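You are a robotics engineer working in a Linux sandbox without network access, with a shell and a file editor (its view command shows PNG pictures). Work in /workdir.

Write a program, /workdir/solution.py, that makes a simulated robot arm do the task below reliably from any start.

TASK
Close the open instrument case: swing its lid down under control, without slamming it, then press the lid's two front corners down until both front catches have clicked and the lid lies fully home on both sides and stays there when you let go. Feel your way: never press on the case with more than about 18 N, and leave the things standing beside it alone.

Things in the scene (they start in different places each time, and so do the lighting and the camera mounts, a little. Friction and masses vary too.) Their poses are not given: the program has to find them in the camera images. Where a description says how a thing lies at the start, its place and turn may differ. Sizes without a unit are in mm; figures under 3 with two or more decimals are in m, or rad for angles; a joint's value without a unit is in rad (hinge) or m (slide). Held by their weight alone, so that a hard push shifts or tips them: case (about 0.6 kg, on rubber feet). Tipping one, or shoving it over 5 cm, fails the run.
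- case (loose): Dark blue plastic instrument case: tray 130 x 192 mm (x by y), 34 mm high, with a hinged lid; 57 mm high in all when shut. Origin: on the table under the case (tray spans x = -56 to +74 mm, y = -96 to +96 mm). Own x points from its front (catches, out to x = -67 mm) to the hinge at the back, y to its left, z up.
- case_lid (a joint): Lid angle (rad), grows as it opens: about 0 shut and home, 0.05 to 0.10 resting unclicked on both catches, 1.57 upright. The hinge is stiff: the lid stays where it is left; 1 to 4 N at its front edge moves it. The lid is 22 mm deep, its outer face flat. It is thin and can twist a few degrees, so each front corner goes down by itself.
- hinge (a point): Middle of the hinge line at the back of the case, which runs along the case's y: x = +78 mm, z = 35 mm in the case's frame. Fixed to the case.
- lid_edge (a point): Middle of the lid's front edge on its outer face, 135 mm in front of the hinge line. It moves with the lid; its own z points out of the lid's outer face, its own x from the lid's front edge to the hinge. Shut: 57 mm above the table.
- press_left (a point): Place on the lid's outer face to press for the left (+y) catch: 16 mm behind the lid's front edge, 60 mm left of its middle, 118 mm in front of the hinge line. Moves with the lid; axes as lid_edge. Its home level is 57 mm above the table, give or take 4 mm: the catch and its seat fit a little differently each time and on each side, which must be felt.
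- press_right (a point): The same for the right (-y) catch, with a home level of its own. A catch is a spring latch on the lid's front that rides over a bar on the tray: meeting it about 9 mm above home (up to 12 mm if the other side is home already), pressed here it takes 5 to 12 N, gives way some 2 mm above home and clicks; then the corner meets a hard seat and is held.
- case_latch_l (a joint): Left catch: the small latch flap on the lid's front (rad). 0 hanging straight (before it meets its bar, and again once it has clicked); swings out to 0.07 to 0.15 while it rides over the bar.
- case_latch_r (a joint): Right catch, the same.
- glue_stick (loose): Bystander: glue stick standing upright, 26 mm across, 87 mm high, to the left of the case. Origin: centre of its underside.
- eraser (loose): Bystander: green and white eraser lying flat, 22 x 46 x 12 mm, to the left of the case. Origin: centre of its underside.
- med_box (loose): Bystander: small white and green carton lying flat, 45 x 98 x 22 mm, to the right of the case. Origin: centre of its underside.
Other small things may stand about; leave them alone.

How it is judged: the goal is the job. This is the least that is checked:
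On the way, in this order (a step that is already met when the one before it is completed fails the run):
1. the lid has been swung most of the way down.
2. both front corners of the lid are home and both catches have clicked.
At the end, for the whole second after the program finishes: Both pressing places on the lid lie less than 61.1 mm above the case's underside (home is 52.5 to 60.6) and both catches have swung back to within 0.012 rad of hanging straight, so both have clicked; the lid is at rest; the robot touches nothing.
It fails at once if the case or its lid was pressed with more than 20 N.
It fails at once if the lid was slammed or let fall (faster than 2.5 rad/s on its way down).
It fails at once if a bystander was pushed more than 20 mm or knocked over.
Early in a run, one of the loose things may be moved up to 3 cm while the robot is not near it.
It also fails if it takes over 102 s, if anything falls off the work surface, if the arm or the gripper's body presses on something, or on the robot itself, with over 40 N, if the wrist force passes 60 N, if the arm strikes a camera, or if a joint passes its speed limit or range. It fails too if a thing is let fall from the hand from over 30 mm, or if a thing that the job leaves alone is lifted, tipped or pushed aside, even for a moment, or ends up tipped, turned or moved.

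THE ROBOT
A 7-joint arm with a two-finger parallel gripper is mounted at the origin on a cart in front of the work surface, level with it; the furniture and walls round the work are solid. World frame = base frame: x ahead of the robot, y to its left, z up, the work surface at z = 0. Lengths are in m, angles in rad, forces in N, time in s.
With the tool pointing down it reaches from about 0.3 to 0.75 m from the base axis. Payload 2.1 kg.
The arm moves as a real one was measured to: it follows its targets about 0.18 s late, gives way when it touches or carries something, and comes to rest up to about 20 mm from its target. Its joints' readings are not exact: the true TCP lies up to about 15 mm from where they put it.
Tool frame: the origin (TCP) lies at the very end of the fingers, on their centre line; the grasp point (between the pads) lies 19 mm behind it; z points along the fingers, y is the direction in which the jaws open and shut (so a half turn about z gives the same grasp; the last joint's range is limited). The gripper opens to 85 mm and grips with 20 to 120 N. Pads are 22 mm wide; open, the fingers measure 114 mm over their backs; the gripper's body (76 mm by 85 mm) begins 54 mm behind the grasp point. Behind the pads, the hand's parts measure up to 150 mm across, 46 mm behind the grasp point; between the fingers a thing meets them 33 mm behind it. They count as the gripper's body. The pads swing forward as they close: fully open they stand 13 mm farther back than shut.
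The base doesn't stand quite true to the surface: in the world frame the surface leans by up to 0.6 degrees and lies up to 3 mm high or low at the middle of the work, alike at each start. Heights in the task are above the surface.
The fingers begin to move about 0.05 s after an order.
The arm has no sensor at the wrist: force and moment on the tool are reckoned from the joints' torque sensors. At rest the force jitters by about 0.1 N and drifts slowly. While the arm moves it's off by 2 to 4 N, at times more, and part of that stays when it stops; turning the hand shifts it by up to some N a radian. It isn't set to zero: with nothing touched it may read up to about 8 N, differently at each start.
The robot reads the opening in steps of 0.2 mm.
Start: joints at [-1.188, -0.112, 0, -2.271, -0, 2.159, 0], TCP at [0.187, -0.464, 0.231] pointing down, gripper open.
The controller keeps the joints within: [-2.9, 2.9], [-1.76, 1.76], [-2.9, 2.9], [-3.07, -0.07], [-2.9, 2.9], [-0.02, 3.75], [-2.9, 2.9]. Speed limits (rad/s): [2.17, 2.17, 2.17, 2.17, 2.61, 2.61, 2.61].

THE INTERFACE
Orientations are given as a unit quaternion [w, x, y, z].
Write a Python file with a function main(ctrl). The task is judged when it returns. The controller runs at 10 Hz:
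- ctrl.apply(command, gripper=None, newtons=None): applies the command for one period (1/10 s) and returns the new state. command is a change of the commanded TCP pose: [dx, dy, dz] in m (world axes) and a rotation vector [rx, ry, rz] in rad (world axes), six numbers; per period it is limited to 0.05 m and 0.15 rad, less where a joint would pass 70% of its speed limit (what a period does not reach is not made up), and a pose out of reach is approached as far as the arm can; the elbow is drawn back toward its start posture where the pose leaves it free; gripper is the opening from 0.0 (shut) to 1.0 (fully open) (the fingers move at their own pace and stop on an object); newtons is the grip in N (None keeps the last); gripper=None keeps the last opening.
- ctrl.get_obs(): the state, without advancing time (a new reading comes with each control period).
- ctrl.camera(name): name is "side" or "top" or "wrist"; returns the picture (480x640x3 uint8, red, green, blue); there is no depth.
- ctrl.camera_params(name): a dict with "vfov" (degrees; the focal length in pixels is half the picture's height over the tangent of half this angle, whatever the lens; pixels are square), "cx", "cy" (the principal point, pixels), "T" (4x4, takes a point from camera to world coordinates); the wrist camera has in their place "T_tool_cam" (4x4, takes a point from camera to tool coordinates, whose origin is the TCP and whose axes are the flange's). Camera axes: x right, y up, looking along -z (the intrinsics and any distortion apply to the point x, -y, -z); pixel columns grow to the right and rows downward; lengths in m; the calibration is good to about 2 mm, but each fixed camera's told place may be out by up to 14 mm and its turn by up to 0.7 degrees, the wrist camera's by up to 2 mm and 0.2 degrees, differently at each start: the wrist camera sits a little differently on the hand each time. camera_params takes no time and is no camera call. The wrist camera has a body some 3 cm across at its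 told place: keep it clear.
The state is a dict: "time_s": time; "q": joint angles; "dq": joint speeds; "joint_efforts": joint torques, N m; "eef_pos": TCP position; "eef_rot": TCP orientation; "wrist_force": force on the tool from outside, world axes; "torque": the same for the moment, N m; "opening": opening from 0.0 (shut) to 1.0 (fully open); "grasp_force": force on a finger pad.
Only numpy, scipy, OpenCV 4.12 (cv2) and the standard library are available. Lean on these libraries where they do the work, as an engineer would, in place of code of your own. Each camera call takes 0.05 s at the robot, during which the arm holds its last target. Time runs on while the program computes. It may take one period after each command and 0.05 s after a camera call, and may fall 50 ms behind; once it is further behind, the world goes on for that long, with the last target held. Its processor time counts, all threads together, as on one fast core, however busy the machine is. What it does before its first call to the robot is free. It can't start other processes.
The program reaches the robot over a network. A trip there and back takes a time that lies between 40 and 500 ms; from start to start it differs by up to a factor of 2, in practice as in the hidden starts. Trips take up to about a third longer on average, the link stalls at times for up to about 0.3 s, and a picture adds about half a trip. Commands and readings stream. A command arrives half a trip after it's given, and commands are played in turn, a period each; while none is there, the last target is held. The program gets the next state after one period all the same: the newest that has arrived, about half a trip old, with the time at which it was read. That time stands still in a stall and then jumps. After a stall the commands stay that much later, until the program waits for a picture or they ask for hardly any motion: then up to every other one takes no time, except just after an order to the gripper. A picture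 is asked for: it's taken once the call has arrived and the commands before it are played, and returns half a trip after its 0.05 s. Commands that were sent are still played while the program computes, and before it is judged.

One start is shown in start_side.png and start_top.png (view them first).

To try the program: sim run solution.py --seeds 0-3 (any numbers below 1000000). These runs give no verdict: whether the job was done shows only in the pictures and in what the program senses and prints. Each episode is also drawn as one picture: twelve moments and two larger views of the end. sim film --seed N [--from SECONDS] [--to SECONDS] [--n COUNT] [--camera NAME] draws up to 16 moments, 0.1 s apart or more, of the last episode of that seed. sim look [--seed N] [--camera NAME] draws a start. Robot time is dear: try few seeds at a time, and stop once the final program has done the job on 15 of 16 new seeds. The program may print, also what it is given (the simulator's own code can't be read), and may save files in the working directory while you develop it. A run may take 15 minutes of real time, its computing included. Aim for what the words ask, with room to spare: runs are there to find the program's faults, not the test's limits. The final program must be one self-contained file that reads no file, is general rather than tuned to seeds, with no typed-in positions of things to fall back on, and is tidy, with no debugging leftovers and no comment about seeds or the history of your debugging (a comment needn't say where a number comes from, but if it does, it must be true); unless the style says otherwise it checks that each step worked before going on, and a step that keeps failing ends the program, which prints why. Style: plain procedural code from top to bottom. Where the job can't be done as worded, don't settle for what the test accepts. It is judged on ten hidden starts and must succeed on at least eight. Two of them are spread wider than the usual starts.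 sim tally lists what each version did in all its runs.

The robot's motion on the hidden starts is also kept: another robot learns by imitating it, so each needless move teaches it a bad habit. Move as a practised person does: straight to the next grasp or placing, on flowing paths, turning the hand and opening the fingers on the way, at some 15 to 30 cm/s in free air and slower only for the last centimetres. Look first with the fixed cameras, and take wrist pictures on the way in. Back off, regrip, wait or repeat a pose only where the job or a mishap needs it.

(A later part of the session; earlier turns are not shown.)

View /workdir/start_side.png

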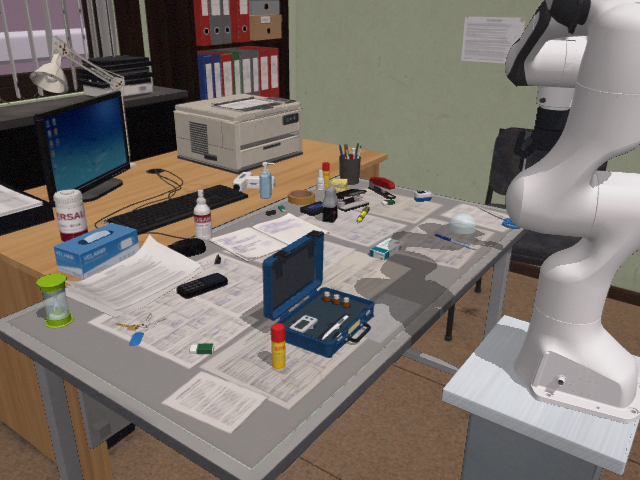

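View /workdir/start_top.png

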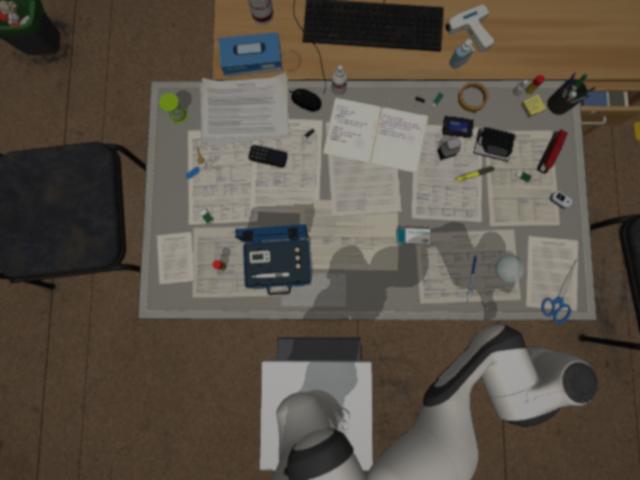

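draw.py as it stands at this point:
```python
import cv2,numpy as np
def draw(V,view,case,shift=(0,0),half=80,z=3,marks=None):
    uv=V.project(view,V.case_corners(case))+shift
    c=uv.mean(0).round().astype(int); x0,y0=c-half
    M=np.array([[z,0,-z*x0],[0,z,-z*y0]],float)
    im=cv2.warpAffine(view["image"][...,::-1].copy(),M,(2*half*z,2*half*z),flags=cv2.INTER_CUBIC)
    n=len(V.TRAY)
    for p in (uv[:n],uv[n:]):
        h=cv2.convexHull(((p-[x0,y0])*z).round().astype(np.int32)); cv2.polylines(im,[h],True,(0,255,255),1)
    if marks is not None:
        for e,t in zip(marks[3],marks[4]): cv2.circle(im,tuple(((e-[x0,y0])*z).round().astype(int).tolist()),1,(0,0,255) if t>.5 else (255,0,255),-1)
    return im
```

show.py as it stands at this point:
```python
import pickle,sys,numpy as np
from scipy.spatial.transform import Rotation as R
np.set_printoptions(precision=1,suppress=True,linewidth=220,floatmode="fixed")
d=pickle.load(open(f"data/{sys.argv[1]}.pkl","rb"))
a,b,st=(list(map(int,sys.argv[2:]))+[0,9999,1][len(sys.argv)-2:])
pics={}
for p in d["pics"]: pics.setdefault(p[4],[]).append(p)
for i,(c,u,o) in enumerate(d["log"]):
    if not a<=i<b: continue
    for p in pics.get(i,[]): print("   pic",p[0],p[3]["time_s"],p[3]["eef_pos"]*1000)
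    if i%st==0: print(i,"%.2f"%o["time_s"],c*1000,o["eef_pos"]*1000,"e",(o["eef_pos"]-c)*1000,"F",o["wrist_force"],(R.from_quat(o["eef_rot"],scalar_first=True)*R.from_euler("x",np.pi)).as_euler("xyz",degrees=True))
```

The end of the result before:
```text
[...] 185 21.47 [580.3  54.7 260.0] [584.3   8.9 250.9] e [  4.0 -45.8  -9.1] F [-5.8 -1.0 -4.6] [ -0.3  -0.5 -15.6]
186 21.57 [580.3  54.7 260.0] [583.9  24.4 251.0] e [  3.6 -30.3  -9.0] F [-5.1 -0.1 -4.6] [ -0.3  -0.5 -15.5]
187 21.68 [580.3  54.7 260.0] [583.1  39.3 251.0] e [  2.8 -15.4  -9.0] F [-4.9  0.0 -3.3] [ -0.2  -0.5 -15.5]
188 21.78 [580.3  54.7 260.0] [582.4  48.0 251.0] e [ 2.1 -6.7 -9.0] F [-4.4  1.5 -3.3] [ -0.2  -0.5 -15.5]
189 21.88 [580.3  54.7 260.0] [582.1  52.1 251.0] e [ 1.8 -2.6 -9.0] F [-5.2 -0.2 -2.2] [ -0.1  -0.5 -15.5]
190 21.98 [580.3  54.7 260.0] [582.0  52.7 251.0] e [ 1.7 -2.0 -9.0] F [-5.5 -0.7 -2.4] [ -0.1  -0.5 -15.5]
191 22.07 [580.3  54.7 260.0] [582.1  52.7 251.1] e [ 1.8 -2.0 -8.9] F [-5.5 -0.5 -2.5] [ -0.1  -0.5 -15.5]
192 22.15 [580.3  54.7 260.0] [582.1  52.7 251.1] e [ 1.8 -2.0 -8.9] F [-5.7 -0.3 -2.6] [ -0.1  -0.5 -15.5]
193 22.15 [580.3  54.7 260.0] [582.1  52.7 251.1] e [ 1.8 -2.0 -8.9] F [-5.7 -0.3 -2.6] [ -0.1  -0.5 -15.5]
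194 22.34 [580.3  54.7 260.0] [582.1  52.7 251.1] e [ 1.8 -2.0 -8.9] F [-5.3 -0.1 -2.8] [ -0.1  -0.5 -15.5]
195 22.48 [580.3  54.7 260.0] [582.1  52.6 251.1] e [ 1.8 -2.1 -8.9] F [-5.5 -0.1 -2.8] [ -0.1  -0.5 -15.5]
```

```bash
cd /workdir; cat > t2.py <<'E'
import pickle,time,vis as V,numpy as np,cv2
from draw import draw
from scipy.spatial.transform import Rotation
np.set_printoptions(precision=4,suppress=True,linewidth=200)
L=[]
for s in (0,1):
    d=pickle.load(open(f"data/a_{s}.pkl","rb")); P=d["pics"]
    case,q=V.locate(*[V.make_view(p[1],p[2],p[2]["T"]) for p in P[:2]]); print(case)
    for k,p in enumerate(P[2:]):
        o=p[3];T=np.eye(4);T[:3,:3]=Rotation.from_quat(o["eef_rot"],scalar_first=True).as_matrix();T[:3,3]=o["eef_pos"]
        v=V.make_view(p[1],p[2],T@p[2]["T_tool_cam"])
        c,q=V.fit_case([v],case,[.03,.03,.008,.08,.1,.012,.012],.01,(40,25,14,8,4,3)); print(s,k,c,q)
        if k in(0,3):
            im=p[1][...,::-1].copy(); im=cv2.resize(im,None,fx=1.5,fy=1.5,interpolation=cv2.INTER_CUBIC)
            uv=V.project(v,V.case_corners(c));n=len(V.TRAY)
            for u in(uv[:n],uv[n:]): cv2.polylines(im,[cv2.convexHull((u*1.5+.25).round().astype(np.int32))],True,(0,255,255),1)
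            m=V.fit_case.marks[0]
            for e,t in zip(m[3],m[4]): cv2.circle(im,tuple((e*1.5).round().astype(int).tolist()),1,(0,0,255) if t>.5 else (255,0,255),-1)
            L.append(im)
cv2.imwrite("m.png",np.vstack([np.hstack(L[:2]),np.hstack(L[2:])]))
E
python3 t2.py
```

View /workdir/m.png

```text
[ 0.5533 -0.0069 -0.0003 -0.2935  1.5095  0.0001 -0.0008]
0 0 [ 0.5745 -0.021   0.0146 -0.2784  1.4683 -0.006  -0.0005] 0.7821741860290095
0 1 [ 0.5692 -0.0437  0.0154 -0.284   1.4658 -0.0096 -0.0007] 0.7890653126860404
0 2 [ 0.5692 -0.0412  0.0159 -0.2853  1.4664 -0.0057  0.0005] 0.7827901416454455
0 3 [ 0.5678 -0.0408  0.0175 -0.2819  1.4719 -0.0034 -0.005 ] 0.7408137674558773
[ 0.4937  0.2085  0.0001  0.2743  1.2347  0.0008 -0.0003]
1 0 [ 0.4874  0.1899 -0.0115  0.1668  1.3423 -0.0017  0.0021] 0.1403699241806732
1 1 [ 0.5109  0.2139 -0.0022  0.2304  1.1138  0.0036 -0.0031] 0.15043721459221046
1 2 [ 0.5105  0.2138 -0.0029  0.2689  1.1318  0.0024 -0.0019] 0.20033831132511007
1 3 [ 0.5425  0.1919 -0.0027  0.2914  1.0847 -0.0012 -0.0015] 0.4791843237794668
```

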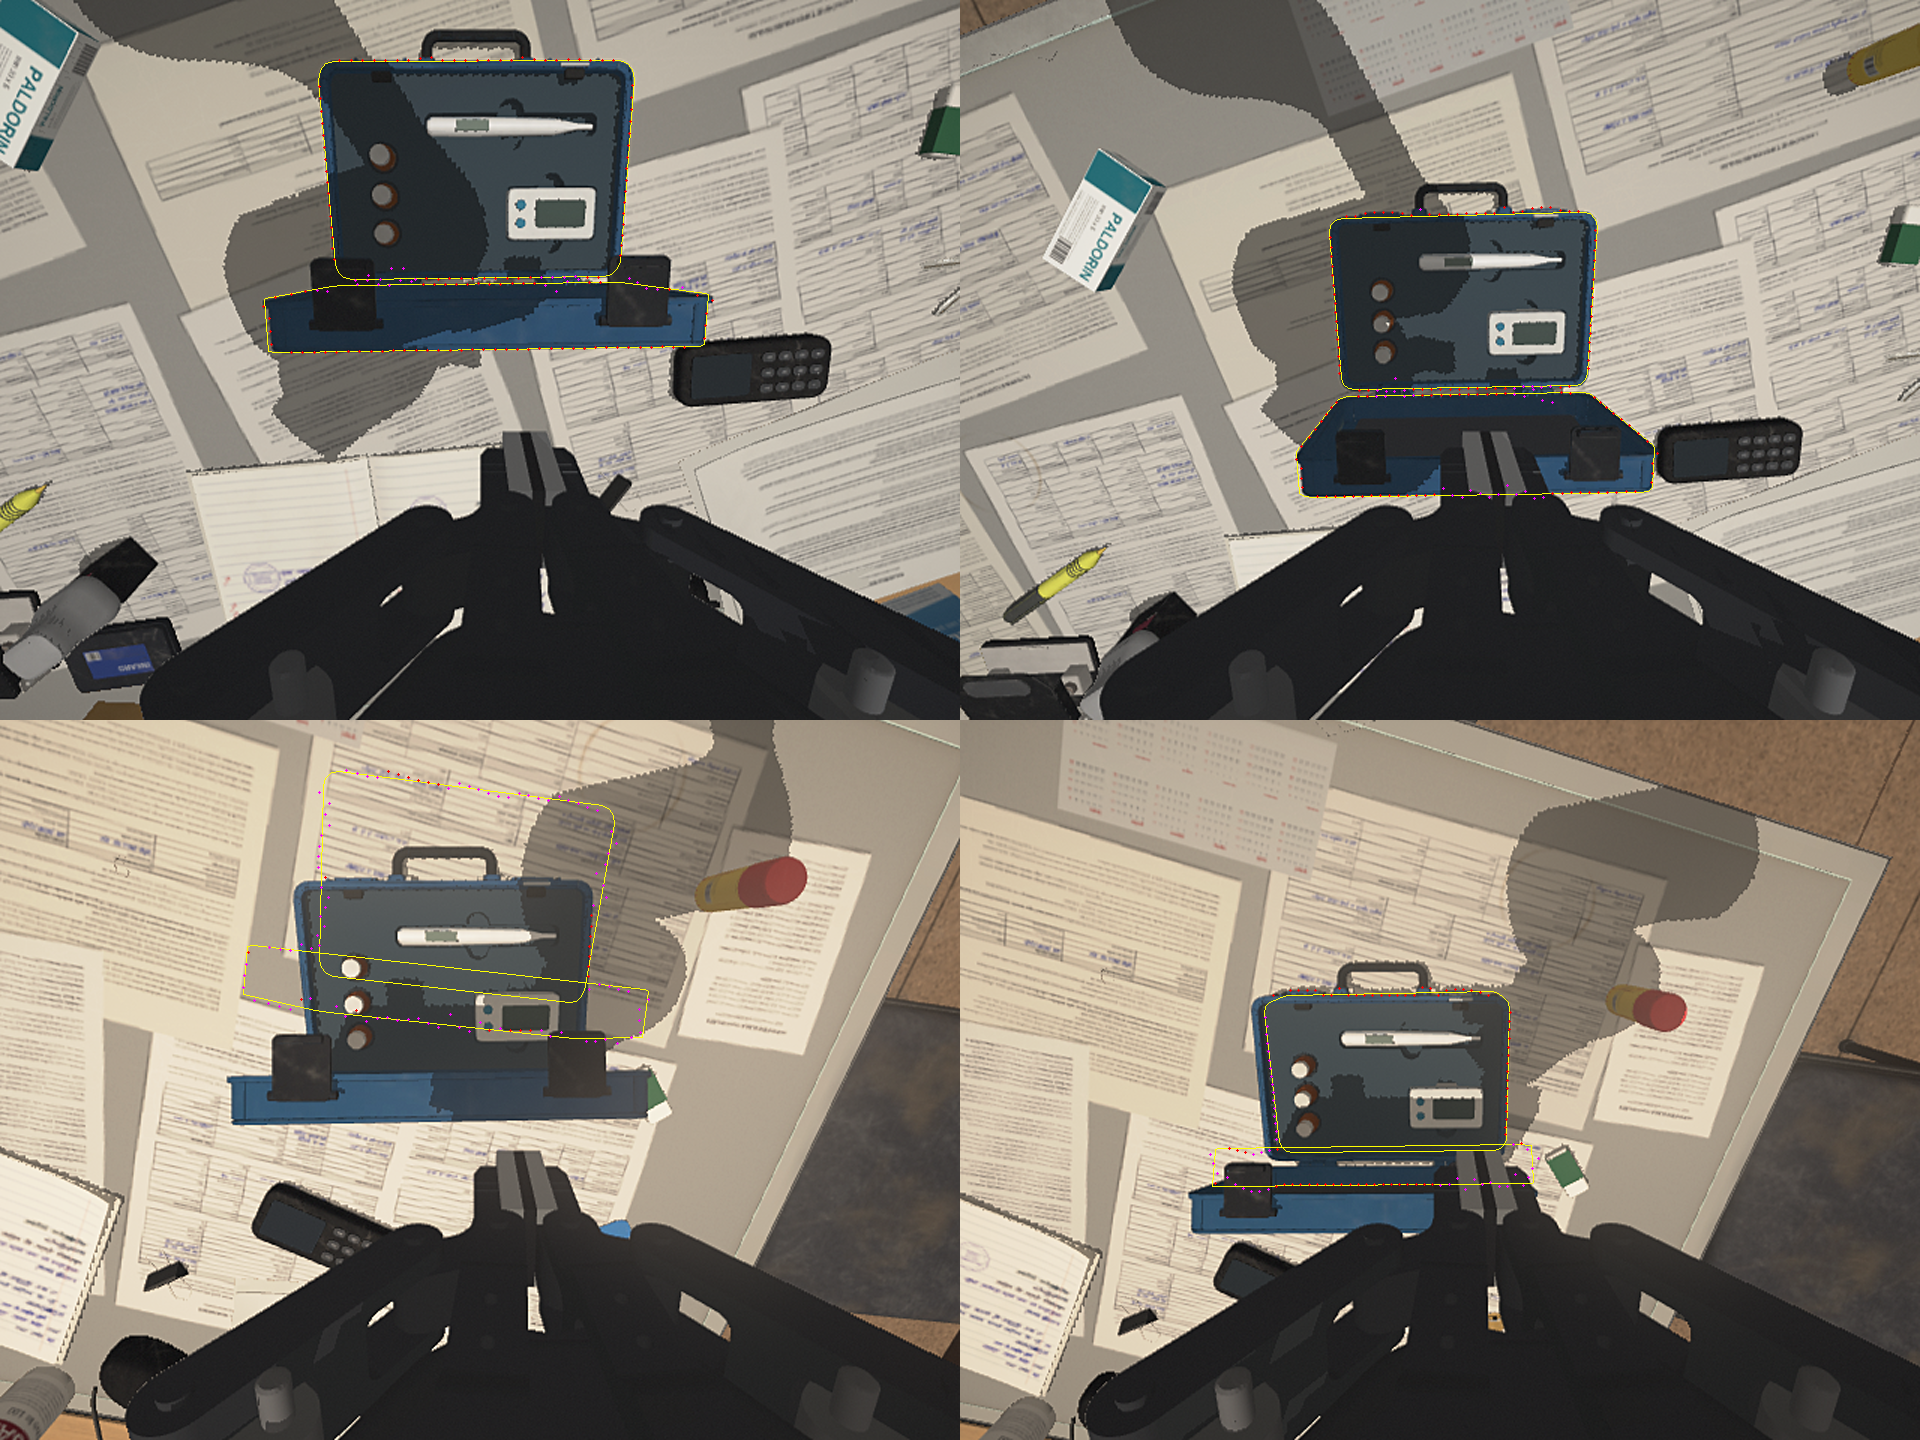

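```bash
cd /workdir; sim film --seed 0 --from 0 --to 6 --n 16 --camera top; sim film --seed 1 --from 0 --to 6 --n 16 --camera top; python3 show.py a_1 20 45
```

```text
picture: /workdir/pics/part_0_0.png
picture: /workdir/pics/part_1_1.png
20 3.02 [525.8 126.1 246.9] [416.0 -53.1 240.4] e [-109.8 -179.2   -6.4] F [3.2 1.1 0.4] [ -0.9  -0.7 -17.8]
21 3.18 [541.1 152.7 247.6] [446.5   8.8 245.2] e [ -94.7 -143.9   -2.4] F [ 1.1  2.5 -1.2] [ -0.5  -1.0 -10.8]
22 3.28 [554.7 176.3 248.3] [464.9  43.2 246.8] e [ -89.9 -133.1   -1.5] F [ 2.0  3.1 -0.7] [-0.4 -1.0 -6.7]
23 3.37 [566.3 196.4 248.9] [480.4  69.9 247.5] e [ -85.9 -126.5   -1.4] F [ 1.4  4.4 -0.1] [-0.5 -1.1 -3.4]
24 3.48 [575.8 212.8 249.3] [502.2 105.3 247.7] e [ -73.5 -107.5   -1.6] F [ 2.7  3.6 -1.9] [-0.5 -1.3  1.0]
25 3.58 [582.8 224.9 249.7] [519.8 133.5 247.5] e [-62.9 -91.4  -2.2] F [ 1.4  4.5 -2.1] [-0.3 -1.4  4.5]
26 3.68 [587.1 232.5 249.9] [535.0 159.0 247.2] e [-52.1 -73.4  -2.7] F [ 2.4  4.6 -2.2] [-0.2 -1.4  7.6]
27 3.77 [588.6 235.1 250.0] [547.2 180.0 247.0] e [-41.4 -55.0  -3.0] F [ 1.8  3.8 -1.5] [ 0.0 -1.2 10.1]
   pic wrist 4.2583 [582.3 236.5 244.6]
28 4.36 [588.6 235.1 250.0] [583.7 236.8 244.5] e [-4.9  1.7 -5.5] F [-0.1  5.3 -2.0] [ 1.0 -0.5 15.9]
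29 4.44 [588.6 235.1 250.0] [584.2 236.2 244.9] e [-4.4  1.1 -5.1] F [ 0.2  3.7 -1.8] [ 1.0 -0.5 15.9]
30 4.55 [588.6 235.1 250.0] [584.6 235.7 245.4] e [-4.0  0.7 -4.6] F [ 0.6  4.0 -2.0] [ 1.0 -0.5 15.8]
   pic wrist 4.9667 [586.4 234.4 244.1]
31 5.06 [588.6 235.1 250.0] [586.4 234.5 244.0] e [-2.2 -0.5 -6.0] F [1.3 4.0 0.1] [ 0.2 -0.5 15.7]
32 5.16 [588.6 235.1 250.0] [586.5 234.5 244.0] e [-2.1 -0.6 -6.0] F [1.4 4.3 0.5] [ 0.2 -0.5 15.7]
33 5.26 [588.6 235.1 250.0] [586.7 234.3 244.1] e [-1.9 -0.8 -5.9] F [1.4 5.0 0.6] [ 0.2 -0.5 15.7]
34 5.35 [588.6 235.1 250.0] [586.8 234.1 244.1] e [-1.8 -1.0 -5.9] F [1.3 4.8 0.5] [ 0.2 -0.5 15.7]
35 5.46 [588.6 235.1 250.0] [587.2 233.6 243.9] e [-1.4 -1.5 -6.0] F [1.0 4.1 0.7] [ 0.1 -0.6 15.6]
36 5.55 [588.6 235.1 250.0] [587.7 233.1 243.6] e [-0.9 -2.0 -6.4] F [ 1.5  4.7 -0.2] [-0.1 -0.6 15.6]
37 5.67 [588.6 235.1 250.0] [588.2 232.6 243.2] e [-0.4 -2.4 -6.8] F [ 0.0  4.4 -0.2] [-0.3 -0.6 15.6]
38 5.76 [588.6 235.1 250.0] [588.5 232.5 242.8] e [-0.1 -2.5 -7.2] F [0.7 4.2 0.3] [-0.5 -0.6 15.6]
39 5.87 [588.6 235.1 250.0] [588.7 232.7 242.5] e [ 0.1 -2.4 -7.5] F [ 0.6  3.8 -0.2] [-0.6 -0.5 15.5]
40 5.97 [588.6 235.1 250.0] [589.0 232.8 242.2] e [ 0.3 -2.2 -7.8] F [-0.4  4.8  0.0] [-0.6 -0.5 15.3]
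   pic wrist 6.4167 [589.7 233.3 241.3]
41 6.52 [587.4 235.1 250.4] [589.8 233.4 241.3] e [ 2.4 -1.7 -9.1] F [-0.5  4.6 -0.6] [-0.6 -0.4 15.0]
42 6.63 [583.8 235.1 251.4] [589.9 233.3 241.4] e [  6.1  -1.8 -10.1] F [ 0.3  5.1 -0.6] [-0.6 -0.5 14.9]
43 6.72 [578.2 235.1 253.1] [590.0 233.2 241.4] e [ 11.7  -1.9 -11.7] F [ 0.1  5.0 -0.5] [-0.6 -0.5 14.9]
44 6.83 [571.1 235.1 255.2] [590.0 233.1 241.4] e [ 18.9  -2.0 -13.9] F [ 0.3  5.1 -0.3] [-0.6 -0.5 14.9]
```

View /workdir/pics/part_0_0.png

View /workdir/pics/part_1_1.png

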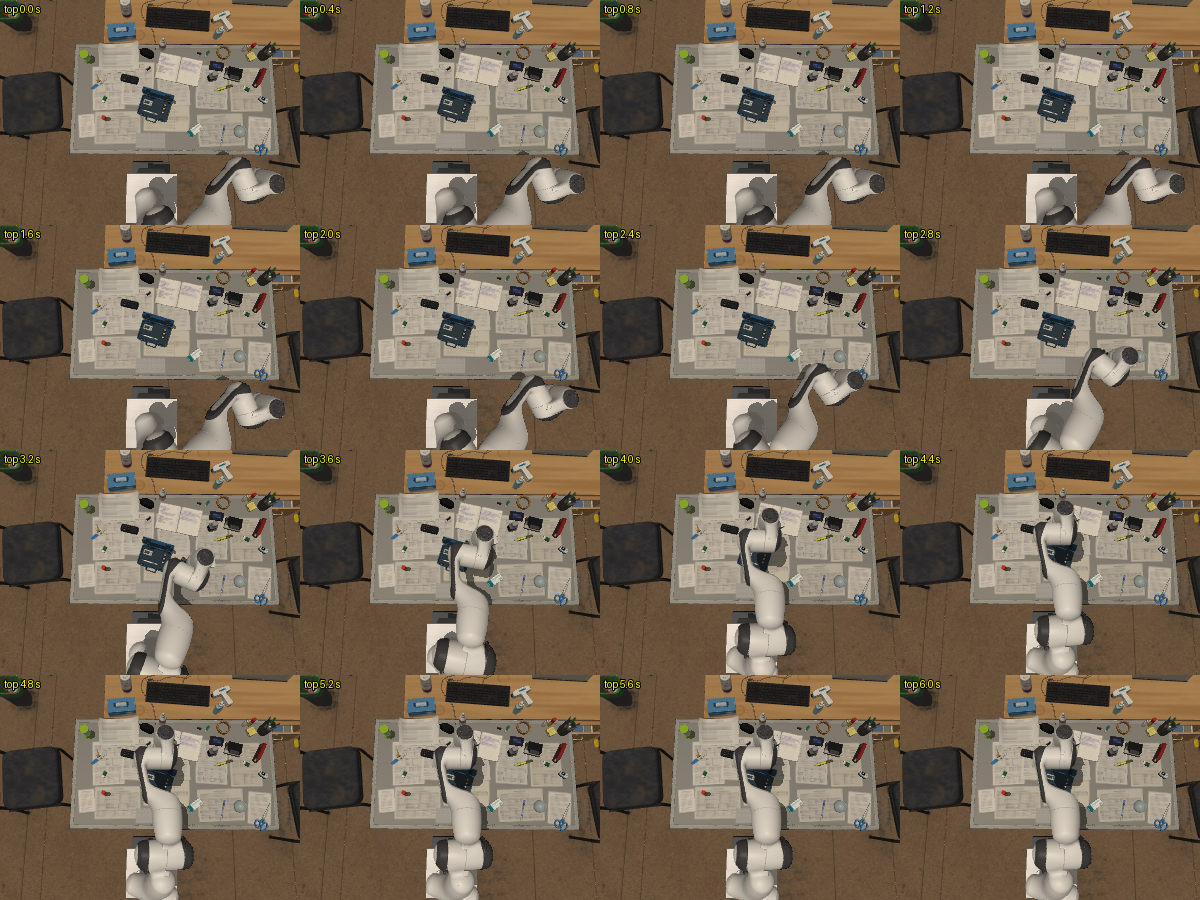

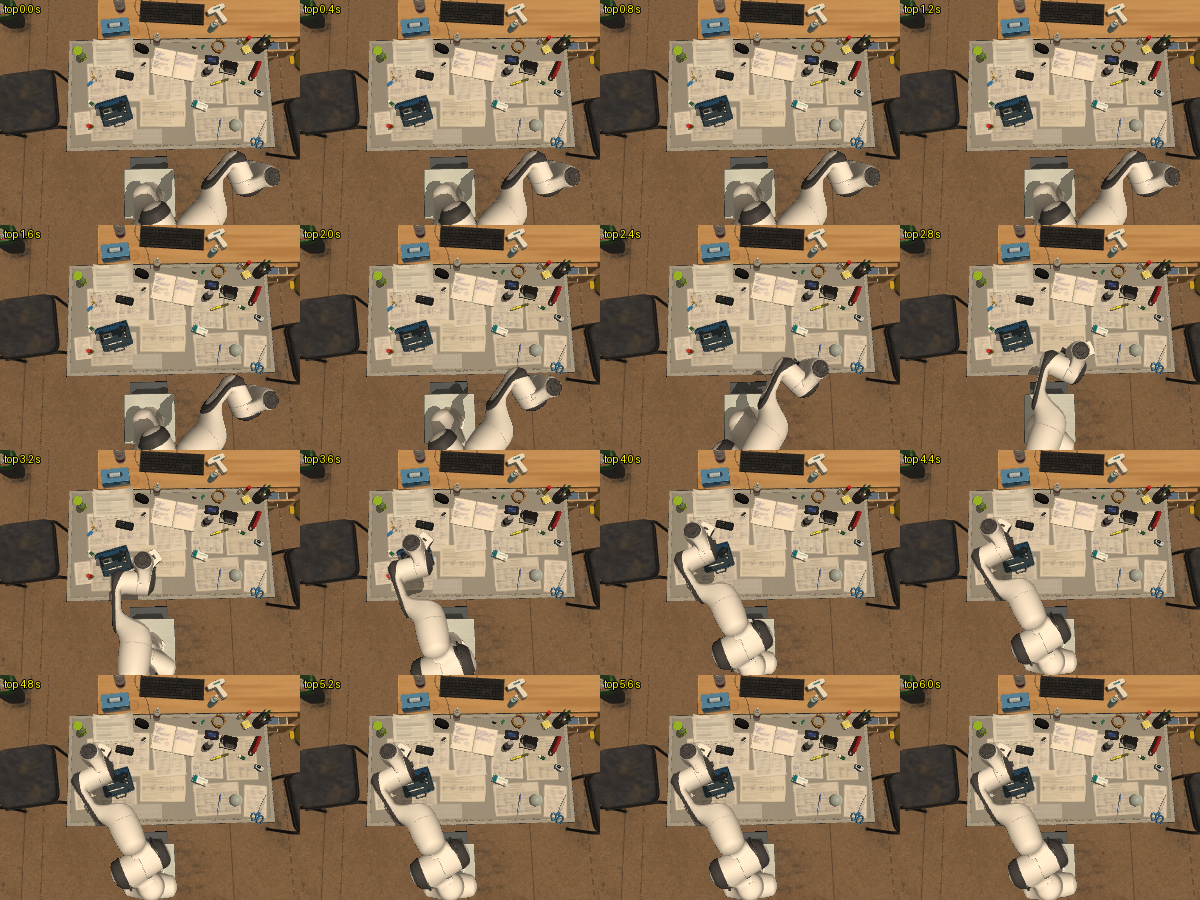

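```bash
cd /workdir; python3 -c "
import pickle,cv2,numpy as np
L=[]
for s in (0,1):
    P=pickle.load(open(f'data/a_{s}.pkl','rb'))['pics']
    L.append(np.hstack([p[1][...,::-1] for p in P[2:5]]))
cv2.imwrite('m.png',np.vstack(L))"; sim film --seed 1 --from 2.6 --to 4.1 --n 16 --camera side
```

View /workdir/m.png

```text
picture: /workdir/pics/part_2_1.png
```

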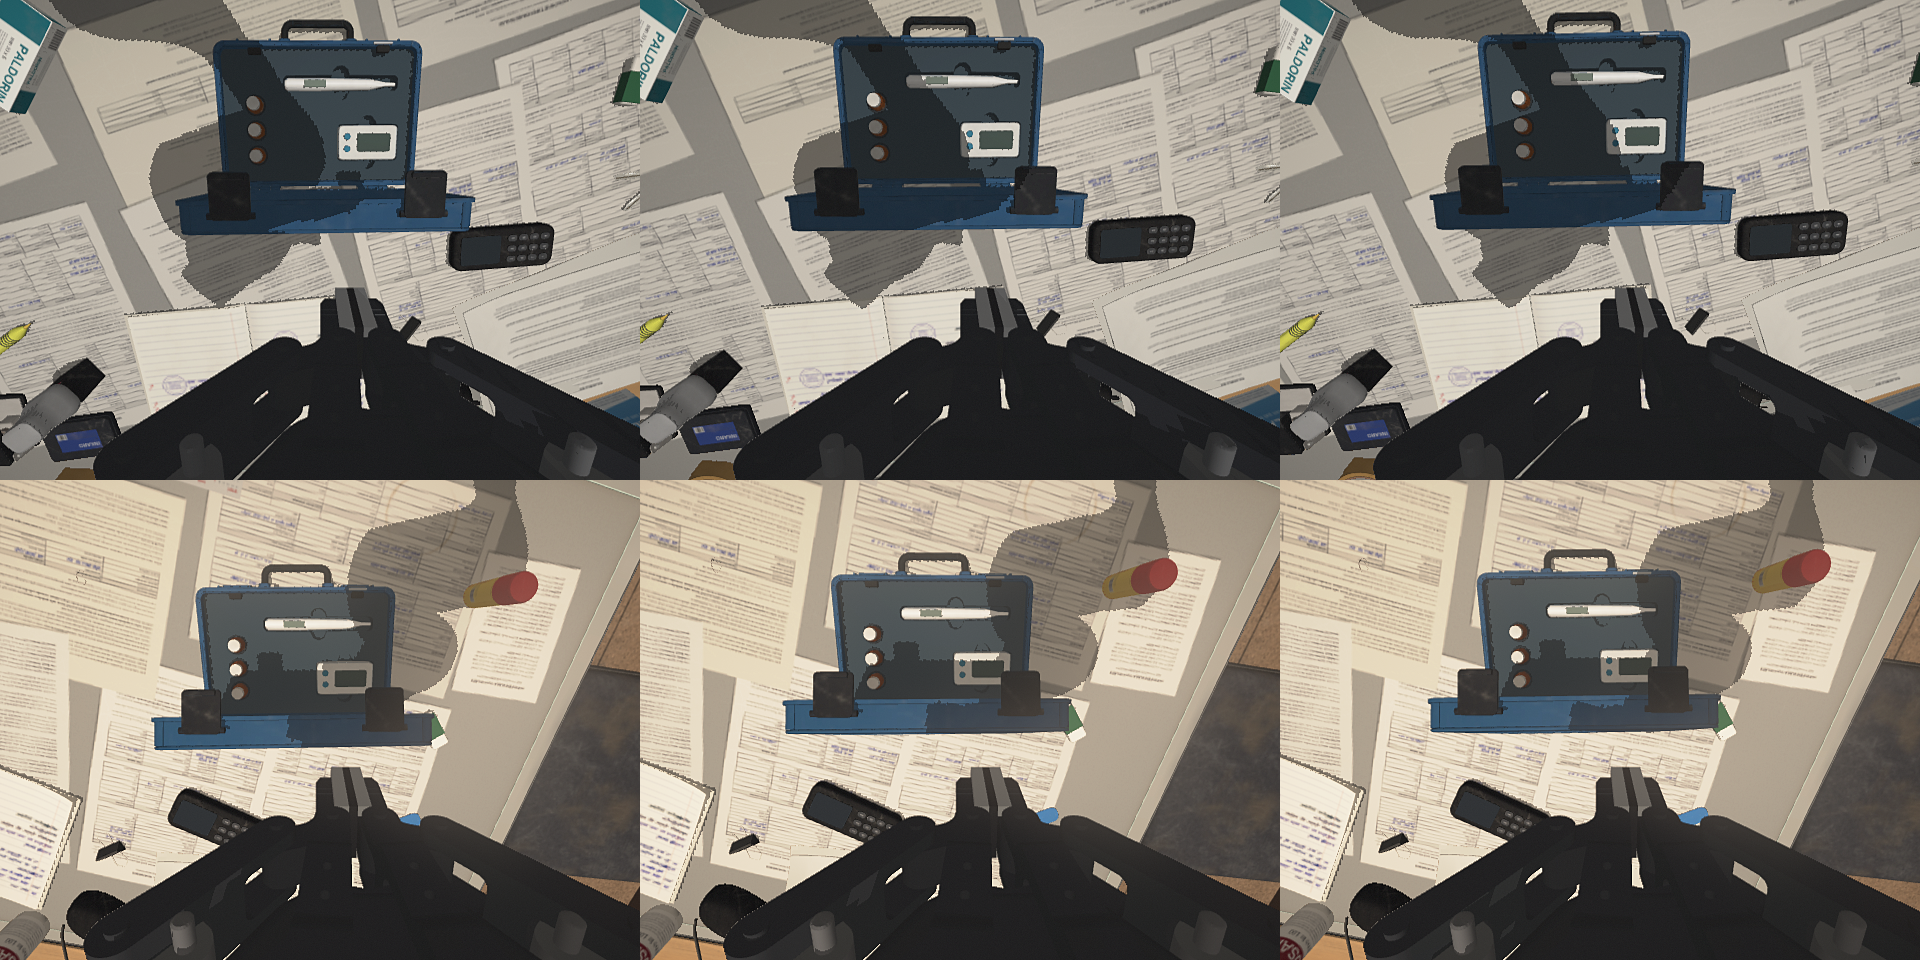

